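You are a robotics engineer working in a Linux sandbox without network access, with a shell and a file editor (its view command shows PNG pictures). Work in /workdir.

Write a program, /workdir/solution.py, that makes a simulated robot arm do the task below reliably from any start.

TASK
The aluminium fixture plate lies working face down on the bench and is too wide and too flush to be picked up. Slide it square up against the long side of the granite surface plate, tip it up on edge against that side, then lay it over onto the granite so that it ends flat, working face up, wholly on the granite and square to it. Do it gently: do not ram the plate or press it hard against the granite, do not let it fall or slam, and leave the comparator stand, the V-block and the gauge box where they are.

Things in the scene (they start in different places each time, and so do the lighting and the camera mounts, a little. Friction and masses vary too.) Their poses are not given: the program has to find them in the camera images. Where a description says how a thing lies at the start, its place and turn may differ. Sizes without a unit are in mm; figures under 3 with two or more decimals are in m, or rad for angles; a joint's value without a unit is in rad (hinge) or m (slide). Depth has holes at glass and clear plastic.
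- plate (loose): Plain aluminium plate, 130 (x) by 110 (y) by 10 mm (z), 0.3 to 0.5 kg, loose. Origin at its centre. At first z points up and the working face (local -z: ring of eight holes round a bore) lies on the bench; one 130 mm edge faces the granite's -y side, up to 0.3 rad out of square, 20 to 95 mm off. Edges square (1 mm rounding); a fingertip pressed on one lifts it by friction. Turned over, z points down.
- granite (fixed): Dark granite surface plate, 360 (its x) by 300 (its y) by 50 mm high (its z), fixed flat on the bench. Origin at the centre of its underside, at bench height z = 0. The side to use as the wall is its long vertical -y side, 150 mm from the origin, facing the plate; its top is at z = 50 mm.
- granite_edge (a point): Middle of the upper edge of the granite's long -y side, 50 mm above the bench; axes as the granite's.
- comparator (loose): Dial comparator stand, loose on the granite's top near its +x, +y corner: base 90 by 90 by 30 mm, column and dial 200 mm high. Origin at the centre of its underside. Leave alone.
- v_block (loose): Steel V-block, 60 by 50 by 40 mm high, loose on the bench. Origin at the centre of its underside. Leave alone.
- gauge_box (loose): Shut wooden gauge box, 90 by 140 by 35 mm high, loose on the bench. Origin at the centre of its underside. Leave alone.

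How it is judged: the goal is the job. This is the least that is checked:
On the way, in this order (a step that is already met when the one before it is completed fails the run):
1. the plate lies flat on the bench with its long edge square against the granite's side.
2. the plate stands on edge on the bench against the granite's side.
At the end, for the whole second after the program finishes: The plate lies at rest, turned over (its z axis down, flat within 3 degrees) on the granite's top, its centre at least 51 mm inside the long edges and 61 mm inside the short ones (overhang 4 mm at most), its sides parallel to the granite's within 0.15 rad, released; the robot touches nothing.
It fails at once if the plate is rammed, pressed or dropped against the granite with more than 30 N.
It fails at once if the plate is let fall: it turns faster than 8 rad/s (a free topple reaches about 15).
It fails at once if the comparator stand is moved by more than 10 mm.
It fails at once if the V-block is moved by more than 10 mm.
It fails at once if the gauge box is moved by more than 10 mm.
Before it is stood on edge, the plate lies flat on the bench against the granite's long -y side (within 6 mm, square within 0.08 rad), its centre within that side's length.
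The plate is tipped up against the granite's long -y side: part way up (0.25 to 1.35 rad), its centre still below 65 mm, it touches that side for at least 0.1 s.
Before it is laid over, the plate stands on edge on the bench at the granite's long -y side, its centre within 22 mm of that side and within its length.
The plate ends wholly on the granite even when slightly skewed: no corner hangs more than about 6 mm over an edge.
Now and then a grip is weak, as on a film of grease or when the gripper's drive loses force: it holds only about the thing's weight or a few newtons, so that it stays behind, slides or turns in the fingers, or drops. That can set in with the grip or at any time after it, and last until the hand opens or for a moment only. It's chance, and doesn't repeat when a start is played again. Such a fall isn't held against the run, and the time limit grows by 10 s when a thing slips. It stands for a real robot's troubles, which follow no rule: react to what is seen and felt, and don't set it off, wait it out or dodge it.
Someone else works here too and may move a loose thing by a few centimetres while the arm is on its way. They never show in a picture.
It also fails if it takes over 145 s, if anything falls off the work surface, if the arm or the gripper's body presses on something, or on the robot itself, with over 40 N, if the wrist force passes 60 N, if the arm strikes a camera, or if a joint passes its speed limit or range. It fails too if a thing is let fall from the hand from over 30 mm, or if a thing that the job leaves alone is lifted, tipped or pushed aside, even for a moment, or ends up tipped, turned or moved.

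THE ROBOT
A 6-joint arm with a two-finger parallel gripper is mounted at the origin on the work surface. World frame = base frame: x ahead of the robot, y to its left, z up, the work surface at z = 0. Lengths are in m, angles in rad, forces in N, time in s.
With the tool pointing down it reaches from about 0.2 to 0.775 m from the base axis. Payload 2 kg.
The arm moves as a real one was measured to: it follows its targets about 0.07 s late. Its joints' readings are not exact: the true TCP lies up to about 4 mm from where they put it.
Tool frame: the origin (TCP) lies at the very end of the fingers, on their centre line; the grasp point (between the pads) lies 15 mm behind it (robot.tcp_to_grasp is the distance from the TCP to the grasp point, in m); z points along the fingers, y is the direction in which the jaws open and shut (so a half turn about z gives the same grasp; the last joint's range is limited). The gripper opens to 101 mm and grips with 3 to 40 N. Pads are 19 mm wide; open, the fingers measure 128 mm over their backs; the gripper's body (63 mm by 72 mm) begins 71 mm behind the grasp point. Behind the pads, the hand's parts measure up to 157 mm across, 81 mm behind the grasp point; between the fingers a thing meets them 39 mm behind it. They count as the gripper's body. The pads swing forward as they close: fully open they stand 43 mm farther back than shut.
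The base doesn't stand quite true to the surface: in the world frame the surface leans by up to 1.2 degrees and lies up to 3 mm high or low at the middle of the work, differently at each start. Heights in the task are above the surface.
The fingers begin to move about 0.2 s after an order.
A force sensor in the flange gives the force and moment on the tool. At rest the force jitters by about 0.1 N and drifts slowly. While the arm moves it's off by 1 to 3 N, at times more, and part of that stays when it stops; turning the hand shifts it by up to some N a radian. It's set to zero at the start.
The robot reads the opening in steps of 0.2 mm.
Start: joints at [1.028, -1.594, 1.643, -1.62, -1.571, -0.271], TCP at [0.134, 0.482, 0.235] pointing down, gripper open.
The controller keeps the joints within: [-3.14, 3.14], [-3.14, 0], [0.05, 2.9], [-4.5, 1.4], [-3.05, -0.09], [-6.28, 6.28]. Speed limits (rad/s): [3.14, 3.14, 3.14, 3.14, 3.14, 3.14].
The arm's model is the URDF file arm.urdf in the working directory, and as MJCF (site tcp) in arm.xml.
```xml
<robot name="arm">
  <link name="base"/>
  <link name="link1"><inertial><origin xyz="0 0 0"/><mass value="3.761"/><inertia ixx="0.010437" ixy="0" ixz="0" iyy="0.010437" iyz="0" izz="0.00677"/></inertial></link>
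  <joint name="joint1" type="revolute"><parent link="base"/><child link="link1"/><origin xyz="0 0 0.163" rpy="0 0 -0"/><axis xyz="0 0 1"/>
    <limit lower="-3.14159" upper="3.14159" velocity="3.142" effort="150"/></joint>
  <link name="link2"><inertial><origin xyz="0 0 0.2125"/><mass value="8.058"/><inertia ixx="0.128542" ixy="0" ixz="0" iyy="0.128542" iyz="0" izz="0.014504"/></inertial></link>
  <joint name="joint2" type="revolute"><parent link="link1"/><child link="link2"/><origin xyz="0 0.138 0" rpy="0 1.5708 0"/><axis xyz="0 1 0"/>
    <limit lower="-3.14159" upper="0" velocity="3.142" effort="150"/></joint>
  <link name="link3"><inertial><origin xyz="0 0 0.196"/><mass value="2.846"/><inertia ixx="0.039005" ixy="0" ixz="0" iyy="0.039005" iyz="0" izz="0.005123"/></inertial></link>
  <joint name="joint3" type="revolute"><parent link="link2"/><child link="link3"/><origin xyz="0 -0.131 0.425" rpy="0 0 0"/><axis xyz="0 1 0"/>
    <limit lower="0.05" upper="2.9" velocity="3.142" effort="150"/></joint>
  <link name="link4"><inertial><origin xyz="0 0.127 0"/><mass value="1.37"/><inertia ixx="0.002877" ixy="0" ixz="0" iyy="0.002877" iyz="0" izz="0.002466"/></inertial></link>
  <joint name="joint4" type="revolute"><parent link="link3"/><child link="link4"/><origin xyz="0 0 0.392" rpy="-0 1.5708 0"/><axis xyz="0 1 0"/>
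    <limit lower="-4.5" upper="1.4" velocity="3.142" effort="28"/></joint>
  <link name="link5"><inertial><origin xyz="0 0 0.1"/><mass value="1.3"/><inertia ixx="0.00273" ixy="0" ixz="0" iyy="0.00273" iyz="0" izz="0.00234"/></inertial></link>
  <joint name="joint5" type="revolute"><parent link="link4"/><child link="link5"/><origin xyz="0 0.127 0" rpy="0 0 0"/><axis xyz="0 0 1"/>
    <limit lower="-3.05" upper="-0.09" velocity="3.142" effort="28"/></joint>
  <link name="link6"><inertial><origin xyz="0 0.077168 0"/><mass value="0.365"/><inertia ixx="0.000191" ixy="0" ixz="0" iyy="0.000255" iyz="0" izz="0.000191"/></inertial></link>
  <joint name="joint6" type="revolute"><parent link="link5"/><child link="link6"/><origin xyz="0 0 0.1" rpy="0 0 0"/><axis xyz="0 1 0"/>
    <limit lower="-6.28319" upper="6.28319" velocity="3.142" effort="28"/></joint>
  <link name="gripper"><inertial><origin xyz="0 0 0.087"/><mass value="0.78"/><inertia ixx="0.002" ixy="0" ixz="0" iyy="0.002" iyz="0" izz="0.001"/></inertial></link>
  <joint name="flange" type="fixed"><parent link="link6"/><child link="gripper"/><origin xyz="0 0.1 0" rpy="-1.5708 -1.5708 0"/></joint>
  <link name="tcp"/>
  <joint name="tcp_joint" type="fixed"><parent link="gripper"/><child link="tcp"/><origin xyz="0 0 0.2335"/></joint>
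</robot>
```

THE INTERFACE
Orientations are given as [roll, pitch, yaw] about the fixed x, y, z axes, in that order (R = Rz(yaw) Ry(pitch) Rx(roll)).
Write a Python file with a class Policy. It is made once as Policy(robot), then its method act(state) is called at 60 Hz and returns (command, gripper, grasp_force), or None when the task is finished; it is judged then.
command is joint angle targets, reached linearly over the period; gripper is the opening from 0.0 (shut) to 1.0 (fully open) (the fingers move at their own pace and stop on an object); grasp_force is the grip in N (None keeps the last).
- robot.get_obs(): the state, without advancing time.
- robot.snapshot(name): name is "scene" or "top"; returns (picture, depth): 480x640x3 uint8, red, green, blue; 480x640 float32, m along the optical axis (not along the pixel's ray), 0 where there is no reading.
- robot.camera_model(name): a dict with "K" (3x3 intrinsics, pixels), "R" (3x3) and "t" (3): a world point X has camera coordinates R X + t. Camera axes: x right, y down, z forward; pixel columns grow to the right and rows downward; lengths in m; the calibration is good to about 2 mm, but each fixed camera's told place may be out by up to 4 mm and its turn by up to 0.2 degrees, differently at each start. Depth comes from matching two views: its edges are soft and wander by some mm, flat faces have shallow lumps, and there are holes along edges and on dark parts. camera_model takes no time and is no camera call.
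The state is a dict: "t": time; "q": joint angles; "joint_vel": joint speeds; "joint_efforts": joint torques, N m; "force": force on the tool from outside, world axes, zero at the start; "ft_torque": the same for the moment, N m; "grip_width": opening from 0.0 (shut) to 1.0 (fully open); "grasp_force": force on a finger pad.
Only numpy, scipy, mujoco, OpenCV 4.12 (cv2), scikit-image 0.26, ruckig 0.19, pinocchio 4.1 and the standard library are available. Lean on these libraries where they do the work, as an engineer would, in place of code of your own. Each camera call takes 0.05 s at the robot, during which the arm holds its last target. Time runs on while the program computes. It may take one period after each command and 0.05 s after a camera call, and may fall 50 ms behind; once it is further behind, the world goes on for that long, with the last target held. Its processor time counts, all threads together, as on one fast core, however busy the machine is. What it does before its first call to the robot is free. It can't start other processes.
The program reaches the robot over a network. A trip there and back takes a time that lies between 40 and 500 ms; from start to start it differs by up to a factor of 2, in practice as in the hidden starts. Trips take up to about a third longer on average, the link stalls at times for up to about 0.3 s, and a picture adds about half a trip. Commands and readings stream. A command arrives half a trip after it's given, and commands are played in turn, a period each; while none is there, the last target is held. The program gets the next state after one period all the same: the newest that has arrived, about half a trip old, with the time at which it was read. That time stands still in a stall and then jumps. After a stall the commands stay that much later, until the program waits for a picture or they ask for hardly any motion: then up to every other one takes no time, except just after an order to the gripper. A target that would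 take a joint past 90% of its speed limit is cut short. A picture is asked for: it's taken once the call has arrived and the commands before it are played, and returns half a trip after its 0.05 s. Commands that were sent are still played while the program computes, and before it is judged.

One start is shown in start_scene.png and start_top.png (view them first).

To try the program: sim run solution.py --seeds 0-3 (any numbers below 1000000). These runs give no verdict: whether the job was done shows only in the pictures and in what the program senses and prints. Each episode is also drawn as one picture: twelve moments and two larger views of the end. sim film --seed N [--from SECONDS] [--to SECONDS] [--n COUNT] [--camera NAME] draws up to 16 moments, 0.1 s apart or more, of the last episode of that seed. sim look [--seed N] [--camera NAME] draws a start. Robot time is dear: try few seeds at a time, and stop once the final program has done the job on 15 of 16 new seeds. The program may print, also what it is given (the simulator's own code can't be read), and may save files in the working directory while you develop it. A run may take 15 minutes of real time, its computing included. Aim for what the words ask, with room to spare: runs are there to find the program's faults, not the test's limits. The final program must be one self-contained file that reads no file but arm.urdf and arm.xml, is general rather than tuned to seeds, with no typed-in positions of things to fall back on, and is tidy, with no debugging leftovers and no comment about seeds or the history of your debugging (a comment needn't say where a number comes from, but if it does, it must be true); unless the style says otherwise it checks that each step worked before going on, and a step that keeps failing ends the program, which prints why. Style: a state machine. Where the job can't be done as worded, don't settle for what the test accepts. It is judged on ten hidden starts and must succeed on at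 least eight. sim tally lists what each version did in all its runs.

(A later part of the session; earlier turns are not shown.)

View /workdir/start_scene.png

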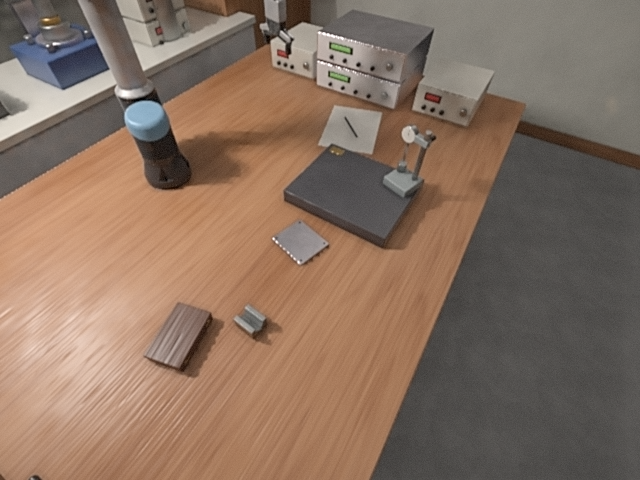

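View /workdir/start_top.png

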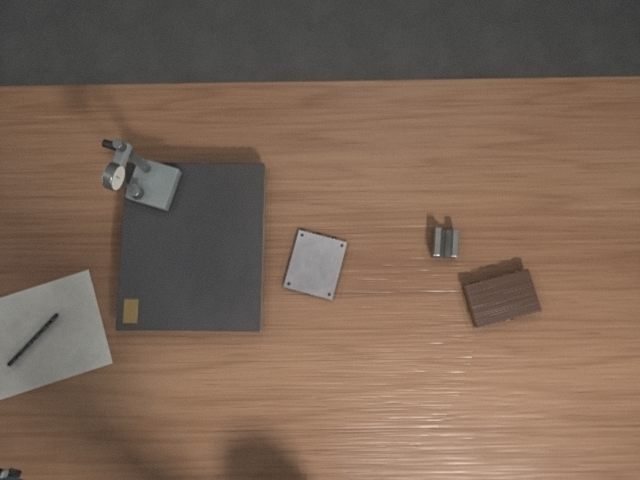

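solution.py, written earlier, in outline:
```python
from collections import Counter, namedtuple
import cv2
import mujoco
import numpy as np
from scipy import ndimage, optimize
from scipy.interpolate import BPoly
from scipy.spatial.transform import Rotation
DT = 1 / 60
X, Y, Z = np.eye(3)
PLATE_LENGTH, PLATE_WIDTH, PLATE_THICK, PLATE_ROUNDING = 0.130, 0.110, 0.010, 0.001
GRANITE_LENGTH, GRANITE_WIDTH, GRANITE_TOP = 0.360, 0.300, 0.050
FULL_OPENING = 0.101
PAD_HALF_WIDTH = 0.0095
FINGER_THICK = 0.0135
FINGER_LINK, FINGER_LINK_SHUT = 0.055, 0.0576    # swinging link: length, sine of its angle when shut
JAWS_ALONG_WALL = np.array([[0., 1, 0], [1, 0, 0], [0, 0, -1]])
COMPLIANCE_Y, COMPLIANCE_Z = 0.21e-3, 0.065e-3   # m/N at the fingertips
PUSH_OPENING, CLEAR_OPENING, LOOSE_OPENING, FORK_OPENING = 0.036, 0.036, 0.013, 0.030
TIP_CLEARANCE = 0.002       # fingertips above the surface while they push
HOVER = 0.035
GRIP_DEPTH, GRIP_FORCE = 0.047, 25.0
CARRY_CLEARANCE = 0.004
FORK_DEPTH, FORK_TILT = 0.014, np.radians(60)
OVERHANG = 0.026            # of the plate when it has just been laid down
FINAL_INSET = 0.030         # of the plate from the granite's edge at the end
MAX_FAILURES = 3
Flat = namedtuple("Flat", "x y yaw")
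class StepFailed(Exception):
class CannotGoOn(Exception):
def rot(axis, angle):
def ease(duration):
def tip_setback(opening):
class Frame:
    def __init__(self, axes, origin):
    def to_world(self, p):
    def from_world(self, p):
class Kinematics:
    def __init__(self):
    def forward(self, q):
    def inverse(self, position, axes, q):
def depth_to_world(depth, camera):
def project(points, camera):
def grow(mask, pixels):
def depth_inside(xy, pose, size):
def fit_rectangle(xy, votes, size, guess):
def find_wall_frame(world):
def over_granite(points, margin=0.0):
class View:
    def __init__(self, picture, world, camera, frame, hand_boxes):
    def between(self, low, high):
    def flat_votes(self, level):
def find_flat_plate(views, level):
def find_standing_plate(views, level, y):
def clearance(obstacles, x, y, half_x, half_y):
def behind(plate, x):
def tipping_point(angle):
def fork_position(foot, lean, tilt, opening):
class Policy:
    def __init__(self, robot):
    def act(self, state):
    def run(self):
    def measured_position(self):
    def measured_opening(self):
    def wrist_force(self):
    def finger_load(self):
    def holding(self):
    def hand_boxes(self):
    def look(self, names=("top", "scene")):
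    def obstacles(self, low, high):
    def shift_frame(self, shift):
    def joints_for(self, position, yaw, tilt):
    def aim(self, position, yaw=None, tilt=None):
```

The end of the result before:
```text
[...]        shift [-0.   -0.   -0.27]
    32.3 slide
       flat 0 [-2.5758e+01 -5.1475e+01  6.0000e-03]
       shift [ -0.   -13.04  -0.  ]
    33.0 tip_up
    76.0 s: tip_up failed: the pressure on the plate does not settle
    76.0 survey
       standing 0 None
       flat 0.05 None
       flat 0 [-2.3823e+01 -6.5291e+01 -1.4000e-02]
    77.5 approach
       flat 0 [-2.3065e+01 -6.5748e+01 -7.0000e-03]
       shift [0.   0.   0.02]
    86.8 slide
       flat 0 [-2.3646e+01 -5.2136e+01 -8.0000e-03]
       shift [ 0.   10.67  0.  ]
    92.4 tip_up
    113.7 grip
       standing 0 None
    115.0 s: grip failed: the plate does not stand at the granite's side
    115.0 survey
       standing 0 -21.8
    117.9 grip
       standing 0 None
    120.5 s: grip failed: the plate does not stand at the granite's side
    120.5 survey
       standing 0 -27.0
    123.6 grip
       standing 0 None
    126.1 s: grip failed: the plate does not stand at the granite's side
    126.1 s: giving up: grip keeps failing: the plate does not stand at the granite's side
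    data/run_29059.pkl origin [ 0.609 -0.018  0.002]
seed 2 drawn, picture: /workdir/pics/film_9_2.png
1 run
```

View /workdir/pics/film_9_2.png

```bash
cd /workdir; cat > dump.py <<'E'
import pickle,numpy as np,sys
np.set_printoptions(precision=2,suppress=True,linewidth=170)
d=pickle.load(open(sys.argv[1],'rb'));a,b,n=float(sys.argv[2]),float(sys.argv[3]),int(sys.argv[4])
for x in [x for x in d['log'] if a<=x['t']<=b][::n]:
    print(x['step'],'%.2f'%x['t'],x['cmd']*1e3,x['p']*1e3,x['f'].round(1),'load %.1f w %.1f tilt %.0f'%(x['load'],x['w']*1e3,np.degrees(x['tilt'])))
E
cat > snaps.py <<'E'
from solution import *
import pickle,sys
d=pickle.load(open(sys.argv[1],'rb'));T=[]
print([(i,s['name'],s['step'],round(s['t'],1)) for i,s in enumerate(d['snaps'])])
for i in map(int,sys.argv[2:]):
    s=d['snaps'][i];F=Frame(*d['frames'][s['name']]);w=depth_to_world(s['depth'],s['cam']);v=View(s['pic'],w,s['cam'],F,s['boxes'])
    h=v.points[...,2];c=cv2.applyColorMap(np.clip(np.sqrt(np.clip(np.nan_to_num(h)+.004,0,1)/.17)*255,0,255).astype('u1'),cv2.COLORMAP_TURBO);c[np.isnan(h)]=0
    u,vv=project(F.to_world(np.array([[0,-.02,.04]])),s['cam'])[0].astype(int);r=120 if s['name']=='top' else 90
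    T.append(cv2.resize(np.vstack([a[vv-r:vv+r,u-r:u+r] for a in(s['pic'][...,::-1],c)]),(450,900),interpolation=cv2.INTER_NEAREST))
cv2.imwrite('a.png',np.hstack(T))
E
python dump.py data/run_29059.pkl 11 19 20;python dump.py data/run_29059.pkl 31.5 34 15; python dump.py data/run_29059.pkl 92 114 20; python snaps.py data/run_29059.pkl 4 5 20 23
```

View /workdir/a.png

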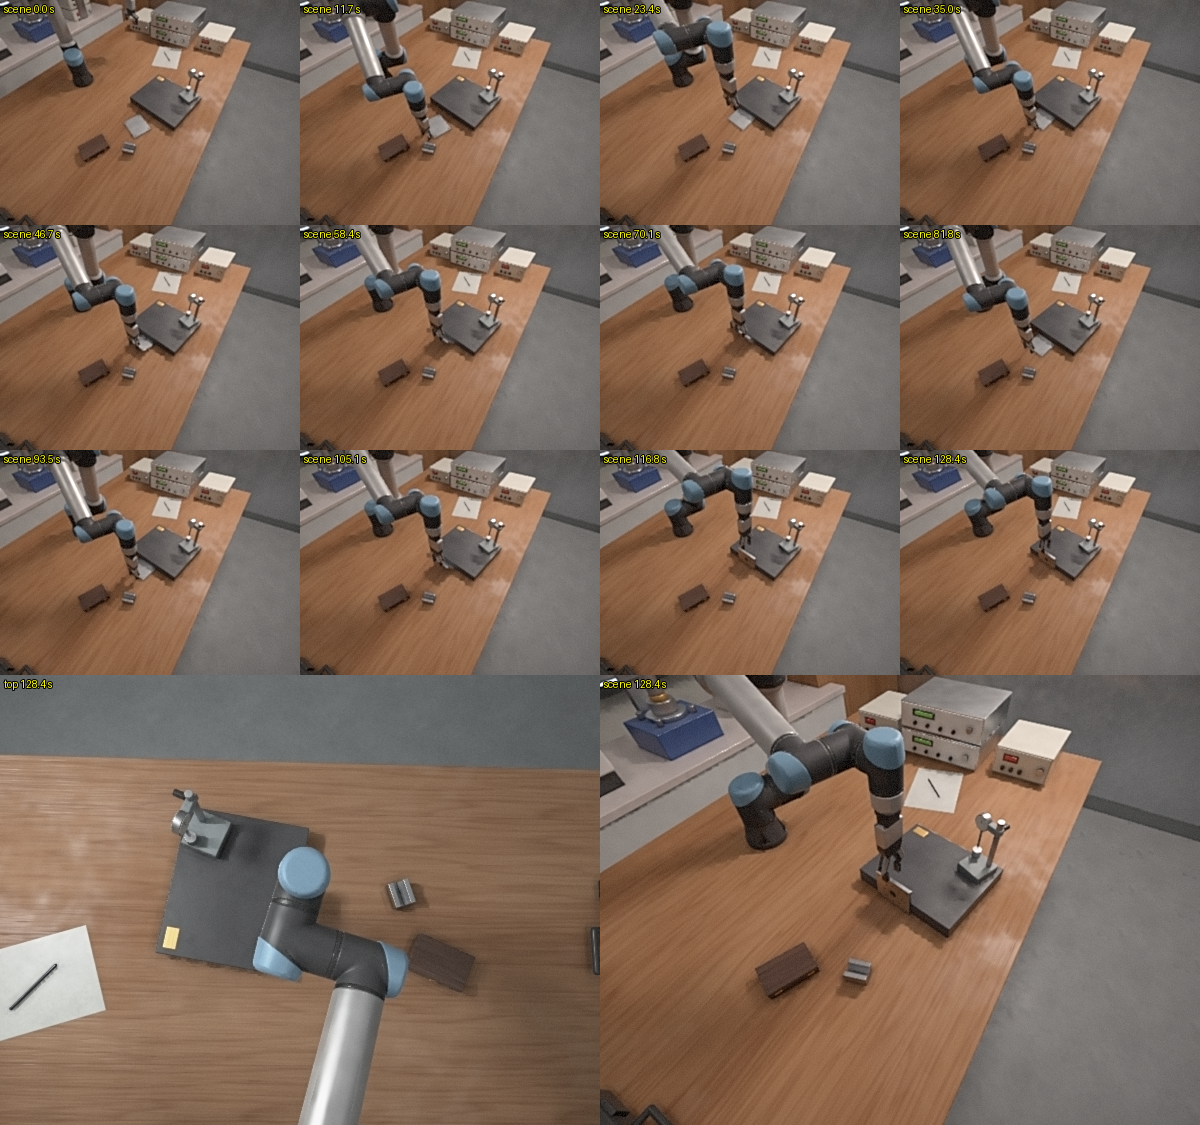

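```text
approach 11.00 [  -8.3  -200.33   -4.46] [  -8.29 -200.33   -3.2 ] [ 0.7 -1.  -0.2] load 0.0 w 36.0 tilt 0
approach 11.32 [  -8.3  -200.33   -5.56] [  -8.3  -200.32   -4.16] [ 0.3 -0.9  0.7] load 0.0 w 36.0 tilt 0
slide 11.64 [  -8.3  -200.23   -1.15] [  -8.2  -200.37   -4.28] [-6.2  2.  13.8] load 13.4 w 36.0 tilt 0
slide 11.96 [  -8.3  -194.56   -1.15] [  -8.33 -200.33   -2.78] [ 0.5 -0.2  0.5] load 0.0 w 36.0 tilt 0
slide 12.31 [  -8.3  -181.94   -1.15] [  -8.3  -197.     -1.13] [ 0.9 -0.8 -0.5] load 0.0 w 36.0 tilt 0
slide 12.59 [  -8.3  -166.46   -1.15] [  -8.3  -188.15   -1.13] [-0.1 -1.6 -1. ] load 0.0 w 36.0 tilt 0
slide 12.96 [  -8.3  -153.12   -1.15] [  -8.27 -172.26   -1.13] [ 1.1 -0.5 -0.3] load 0.6 w 36.0 tilt 0
slide 13.30 [  -8.3  -146.22   -1.15] [  -8.3  -157.55   -1.17] [ 0.2 -0.7 -0.3] load 0.6 w 36.0 tilt 0
slide 13.67 [  -8.3  -145.31   -1.15] [  -8.34 -147.37   -1.18] [ 1.5 -0.7 -0.9] load 0.6 w 36.0 tilt 0
slide 13.99 [  -8.3  -143.26   -1.15] [  -8.31 -145.88   -1.15] [ 1.3 -1.1 -1.2] load 0.6 w 36.0 tilt 0
slide 14.32 [  -8.3  -141.27   -1.15] [  -8.31 -144.03   -1.18] [ 0.8 -0.1 -0.6] load 0.6 w 36.0 tilt 0
slide 14.66 [  -8.3  -139.26   -1.15] [  -8.27 -142.03   -1.13] [ 1.1 -0.2 -0.4] load 0.6 w 36.0 tilt 0
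slide 14.97 [  -8.3  -137.42   -1.15] [  -8.3  -140.22   -1.16] [ 0.4 -0.8 -0.6] load 0.6 w 36.0 tilt 0
slide 15.33 [  -8.3  -135.38   -1.15] [  -8.29 -138.06   -1.14] [-0.  -0.5 -0.6] load 0.6 w 36.0 tilt 0
slide 15.59 [  -8.3  -133.85   -1.15] [  -8.34 -136.64   -1.18] [-0.1 -0.7  0.1] load 0.6 w 36.0 tilt 0
slide 15.96 [  -8.3  -131.79   -1.15] [  -8.29 -134.47   -1.16] [ 0.1 -0.2  0.1] load 0.6 w 36.0 tilt 0
slide 16.30 [  -8.3  -129.97   -1.15] [  -8.31 -132.77   -1.17] [ 1.  -1.1 -0.5] load 0.6 w 36.0 tilt 0
slide 16.60 [  -8.3  -128.23   -1.15] [  -8.3  -131.     -1.13] [-0.1 -1.1 -0.3] load 0.7 w 36.0 tilt 0
slide 16.99 [  -8.3  -126.75   -1.15] [  -8.31 -128.9    -1.15] [ 0.4 -1.9 -0.9] load 0.7 w 36.0 tilt 0
slide 17.29 [  -8.3  -125.03   -1.15] [  -8.31 -127.75   -1.15] [ 0.2 -1.4 -1.2] load 0.7 w 36.0 tilt 0
slide 17.62 [  -8.3  -123.16   -1.15] [  -8.33 -125.95   -1.16] [ 0.6 -1.7 -0.8] load 0.7 w 36.0 tilt 0
slide 17.95 [  -8.3  -121.46   -1.15] [  -8.3  -124.25   -1.15] [-0.2 -1.7 -0.7] load 0.7 w 36.0 tilt 0
slide 18.29 [  -8.3  -119.44   -1.15] [  -8.35 -122.24   -1.18] [ 0.4 -0.7  0.1] load 0.7 w 36.0 tilt 0
slide 18.66 [  -8.3  -118.86   -1.15] [  -8.49 -121.41   -1.15] [-1.8 -9.8 -0.7] load 9.8 w 36.0 tilt 0
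slide 18.97 [  -8.3  -121.11   -1.15] [  -8.61 -121.12   -1.09] [ -2.7 -14.5  -1.1] load 14.9 w 36.0 tilt 0
approach 31.50 [ -24.34 -132.23   -3.71] [ -24.35 -132.24   -2.24] [ 0.5 -0.4  0. ] load 0.0 w 36.0 tilt 0
approach 31.74 [ -24.34 -132.23   -4.53] [ -24.34 -132.2    -3.07] [0.5 0.1 0.4] load 0.0 w 36.0 tilt 0
approach 32.01 [ -24.34 -132.23   -5.35] [ -24.35 -132.23   -3.95] [-0.3  0.3 -0. ] load 0.0 w 36.0 tilt 0
approach 32.21 [ -24.34 -132.23   -2.05] [ -24.33 -132.25   -4.17] [-1.3  0.4  2.6] load 2.8 w 36.0 tilt 0
slide 32.48 [ -24.34 -130.23   -1.15] [ -24.21 -132.27   -4.32] [-8.5  2.2 17.9] load 17.8 w 36.0 tilt 0
slide 32.76 [ -24.34 -130.23   -1.15] [ -24.27 -132.19   -1.53] [-0.3 -0.5  0.6] load 0.0 w 36.0 tilt 0
slide 33.00 [ -24.34 -135.54   -1.15] [ -24.33 -130.22   -1.13] [ 0.3 -0.2  0.1] load 0.0 w 36.0 tilt 0
slide 92.00 [ -23.06 -105.77   -1.15] [ -23.25 -108.25   -1.1 ] [ -1.8 -12.   -0.9] load 11.2 w 36.0 tilt 0
slide 92.34 [ -23.06 -109.59   -1.15] [ -23.24 -108.05   -1.04] [ -1.4 -15.9  -1.6] load 15.3 w 36.0 tilt 0
tip_up 93.91 [ -23.65 -122.08   -2.15] [ -23.04 -122.51   -1.13] [ 0.6  0.7 -0.6] load 0.0 w 36.0 tilt 0
tip_up 94.22 [ -23.65 -119.4    -2.15] [ -23.67 -122.33   -2.15] [ 0.4 -0.3  0.1] load 0.0 w 36.0 tilt 0
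tip_up 94.53 [ -23.65 -116.98   -2.15] [ -23.65 -120.74   -2.16] [0.4 0.  0.8] load 0.0 w 36.0 tilt 0
tip_up 94.89 [ -23.65 -116.77   -2.15] [ -23.7  -119.19   -2.11] [ 0.1 -7.1 -0.8] load 6.8 w 36.0 tilt 0
tip_up 95.13 [ -23.65 -116.77   -2.15] [ -23.67 -118.84   -2.01] [  0.2 -13.8  -1.3] load 13.7 w 36.0 tilt 0
tip_up 95.50 [ -23.65 -116.8    -1.9 ] [ -23.65 -118.84   -2.  ] [ -0.2 -13.6  -1.5] load 13.8 w 36.0 tilt 0
tip_up 95.88 [ -23.65 -116.95   -0.05] [ -23.67 -118.85   -1.93] [ -0.4 -13.7  -1.3] load 13.7 w 36.0 tilt 0
tip_up 96.17 [ -23.65 -117.09    3.59] [ -23.7  -118.91   -0.91] [  0.4 -13.7  -1.8] load 13.5 w 36.0 tilt 0
tip_up 96.51 [ -23.65 -117.08    7.9 ] [ -23.7  -118.91    1.35] [ -0.2 -13.8  -1.7] load 12.7 w 36.0 tilt 0
tip_up 96.88 [ -23.65 -116.85   12.2 ] [ -23.67 -118.89    5.91] [ -0.1 -11.9  -2.2] load 11.5 w 36.0 tilt 0
tip_up 97.23 [ -23.65 -116.45   15.95] [ -23.68 -118.61   10.51] [  0.5 -11.4  -1.6] load 10.5 w 36.0 tilt 0
tip_up 97.56 [ -23.65 -116.02   18.62] [ -23.64 -118.21   14.59] [ -0.3 -10.3  -1.2] load 10.0 w 36.0 tilt 0
tip_up 97.89 [ -23.65 -115.54   21.17] [ -23.64 -117.79   17.65] [ -0.9 -11.2  -1.2] load 10.2 w 36.0 tilt 0
tip_up 98.24 [ -23.65 -114.95   24.06] [ -23.64 -117.37   20.34] [ -1.  -11.1  -0.2] load 10.4 w 36.0 tilt 0
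tip_up 98.55 [ -23.65 -114.21   27.29] [ -23.62 -116.87   22.88] [ -0.7 -11.1  -0.1] load 10.6 w 36.0 tilt 0
tip_up 98.90 [ -23.65 -113.33   30.71] [ -23.61 -116.19   26.14] [ -0.7 -11.5   0.7] load 10.7 w 36.0 tilt 0
tip_up 99.22 [ -23.65 -112.31   34.18] [ -23.56 -115.41   29.47] [ -0.3 -11.1   0.8] load 10.7 w 36.0 tilt 0
tip_up 99.57 [ -23.65 -111.17   37.63] [ -23.58 -114.43   33.01] [ -0.7 -11.6   0.6] load 10.6 w 36.0 tilt 0
tip_up 99.86 [ -23.65 -109.9    41.05] [ -23.51 -113.48   36.11] [ -1.5 -10.6   1.2] load 10.6 w 36.0 tilt 0
tip_up 100.24 [ -23.65 -108.5    44.44] [ -23.5  -112.05   40.08] [ -0.9 -11.7   0.9] load 10.6 w 36.0 tilt 0
tip_up 100.57 [ -23.65 -106.97   47.78] [ -23.47 -110.75   43.44] [  0.  -10.1   2. ] load 10.6 w 36.0 tilt 0
tip_up 100.87 [ -23.65 -105.31   51.1 ] [ -23.45 -109.41   46.47] [ -0.9 -10.5   1.8] load 10.6 w 36.0 tilt 0
tip_up 101.22 [ -23.65 -103.5    54.39] [ -23.39 -107.7    50.13] [ -1.1 -10.7   2.4] load 10.5 w 36.0 tilt 0
tip_up 101.57 [ -23.65 -101.56   57.64] [ -23.37 -105.86   53.51] [ -0.6 -10.5   2.6] load 10.5 w 36.0 tilt 0
tip_up 101.88 [-23.65 -99.47  60.85] [ -23.37 -104.05   56.67] [ -0.6 -10.2   3.1] load 10.5 w 36.0 tilt 0
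tip_up 102.22 [-23.65 -97.22  64.01] [ -23.35 -102.     59.89] [-1.1 -9.9  4. ] load 10.5 w 36.0 tilt 0
tip_up 102.57 [-23.65 -94.83  67.11] [-23.3  -99.68  63.28] [ -0.3 -10.7   4.9] load 10.5 w 36.0 tilt 0
tip_up 102.91 [-23.65 -92.26  70.18] [-23.29 -97.26  66.51] [ -0.6 -10.4   4.8] load 10.5 w 36.0 tilt 0
tip_up 103.21 [-23.65 -89.53  73.18] [-23.26 -95.03  69.33] [-1.  -9.7  4.8] load 10.6 w 36.0 tilt 0
tip_up 103.54 [-23.65 -86.68  76.08] [-23.22 -92.3   72.4 ] [-0.9 -9.   5.8] load 10.6 w 36.0 tilt 0
tip_up 103.85 [-23.65 -83.73  78.86] [-23.19 -89.71  75.19] [-0.9 -8.6  5.7] load 10.6 w 36.0 tilt 0
tip_up 104.23 [-23.65 -80.66  81.51] [-23.17 -86.32  78.46] [-0.7 -8.1  6.8] load 10.5 w 36.0 tilt 0
tip_up 104.54 [-23.65 -77.48  84.03] [-23.16 -83.49  80.97] [-0.3 -7.7  6.3] load 10.5 w 36.0 tilt 0
tip_up 104.91 [-23.65 -74.2   86.42] [-23.14 -79.98  83.84] [-0.3 -8.2  6.8] load 10.4 w 36.0 tilt 0
tip_up 105.22 [-23.65 -70.81  88.66] [-23.15 -77.51  85.7 ] [-1.7 -7.5  7.2] load 10.4 w 36.0 tilt 0
tip_up 105.58 [-23.65 -67.33  90.77] [-23.12 -73.93  88.17] [-0.6 -6.9  8.5] load 10.4 w 36.0 tilt 0
tip_up 105.84 [-23.65 -63.76  92.73] [-23.08 -71.17  89.99] [-0.  -7.1  8.2] load 10.4 w 36.0 tilt 0
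tip_up 106.22 [-23.65 -60.1   94.54] [-23.13 -67.14  92.25] [-0.7 -5.4  8.3] load 10.5 w 36.0 tilt 0
tip_up 106.54 [-23.65 -56.36  96.2 ] [-23.09 -63.55  94.18] [-0.4 -6.4  9.1] load 10.5 w 36.0 tilt 0
tip_up 106.86 [-23.65 -52.54  97.7 ] [-23.07 -60.02  95.88] [-0.4 -5.1  8.6] load 10.6 w 36.0 tilt 0
tip_up 107.23 [-23.65 -48.65  99.05] [-23.05 -55.69  97.72] [-1.1 -4.2  9.4] load 10.6 w 36.0 tilt 0
tip_up 107.53 [-23.65 -44.7  100.24] [-23.05 -52.17  99.03] [-1.3 -4.4  9.1] load 10.7 w 36.0 tilt 0
tip_up 107.88 [-23.65 -40.89 101.23] [-23.05 -48.01 100.43] [-1.  -4.1  9.9] load 10.8 w 36.0 tilt 0
tip_up 108.24 [-23.65 -37.63 101.97] [-23.06 -43.7  101.62] [-0.8 -3.6 10. ] load 11.0 w 36.0 tilt 0
tip_up 108.57 [-23.65 -35.03 102.5 ] [-23.05 -40.07 102.52] [-0.2 -3.2 10.6] load 11.0 w 36.0 tilt 0
tip_up 108.90 [-23.65 -32.76 102.91] [-23.03 -37.05 103.16] [-0.7 -3.1 10.6] load 10.9 w 36.0 tilt 0
tip_up 109.21 [-23.65 -30.66 103.25] [-23.03 -34.71 103.61] [-0.9 -3.   9.5] load 10.7 w 36.0 tilt 0
tip_up 109.57 [-23.65 -28.65 103.53] [-23.07 -32.31 103.98] [-0.7 -2.8  9.7] load 10.5 w 36.0 tilt 0
tip_up 109.90 [-23.65 -26.69 103.77] [-23.05 -30.18 104.31] [-1.  -1.8 10.4] load 10.3 w 36.0 tilt 0
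tip_up 110.22 [-23.65 -24.78 103.97] [-23.07 -28.21 104.53] [-1.1 -1.   9.1] load 10.1 w 36.0 tilt 0
tip_up 110.58 [-23.65 -22.9  104.13] [-23.06 -26.14 104.77] [-0.4 -2.2  9.7] load 9.9 w 36.0 tilt 0
tip_up 110.86 [-23.65 -21.08 104.25] [-23.09 -24.5  104.91] [-0.4 -1.   8.5] load 9.7 w 36.0 tilt 0
tip_up 111.22 [-23.65 -19.26 104.35] [-23.12 -22.44 105.03] [ 0. -1.  9.] load 9.5 w 36.0 tilt 0
tip_up 111.50 [-23.65 -17.5  104.41] [-23.09 -20.88 105.14] [-0.5 -1.5  9.5] load 9.3 w 36.0 tilt 0
tip_up 111.84 [-23.65 -17.5  104.41] [-23.1  -18.97 105.21] [-0.3 -1.4  8.8] load 9.1 w 36.0 tilt 0
tip_up 112.23 [-23.65 -17.5  104.41] [-23.12 -17.55 105.23] [-0.5 -0.8  8.3] load 9.0 w 36.0 tilt 0
tip_up 112.58 [-23.65 -17.5  104.41] [-23.12 -17.57 105.22] [-0.4 -0.9  8.3] load 9.0 w 36.0 tilt 0
tip_up 112.90 [-23.65 -17.5  105.41] [-23.11 -17.57 105.27] [-0.7 -0.9  8.3] load 9.0 w 36.0 tilt 0
tip_up 113.22 [-23.65 -17.5  106.41] [-23.26 -17.53 105.46] [ 0.7 -0.7  2. ] load 2.4 w 36.0 tilt 0
tip_up 113.54 [-23.65  -6.19 128.52] [-23.64 -17.5  106.24] [ 0.1  0.2 -1.1] load 0.0 w 36.0 tilt 0
grip 113.90 [-23.65  -5.09 130.85] [-23.64  -9.26 122.5 ] [0.4 0.4 0.3] load 0.0 w 36.0 tilt 0
[(0, 'top', 'locate', 0.0), (1, 'scene', 'locate', 0.0), (2, 'top', 'approach', 4.4), (3, 'scene', 'approach', 4.4), (4, 'top', 'slide', 19.0), (5, 'scene', 'slide', 19.0), (6, 'top', 'survey', 22.6), (7, 'scene', 'survey', 22.6), (8, 'top', 'approach', 24.9), (9, 'scene', 'approach', 24.9), (10, 'top', 'slide', 33.0), (11, 'scene', 'slide', 33.0), (12, 'top', 'survey', 77.5), (13, 'scene', 'survey', 77.5), (14, 'top', 'approach', 79.8), (15, 'scene', 'approach', 79.8), (16, 'top', 'slide', 92.4), (17, 'scene', 'slide', 92.4), (18, 'scene', 'grip', 115.0), (19, 'top', 'survey', 117.9), (20, 'scene', 'survey', 117.9), (21, 'scene', 'grip', 120.5), (22, 'top', 'survey', 123.6), (23, 'scene', 'survey', 123.6), (24, 'scene', 'grip', 126.1)]
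```

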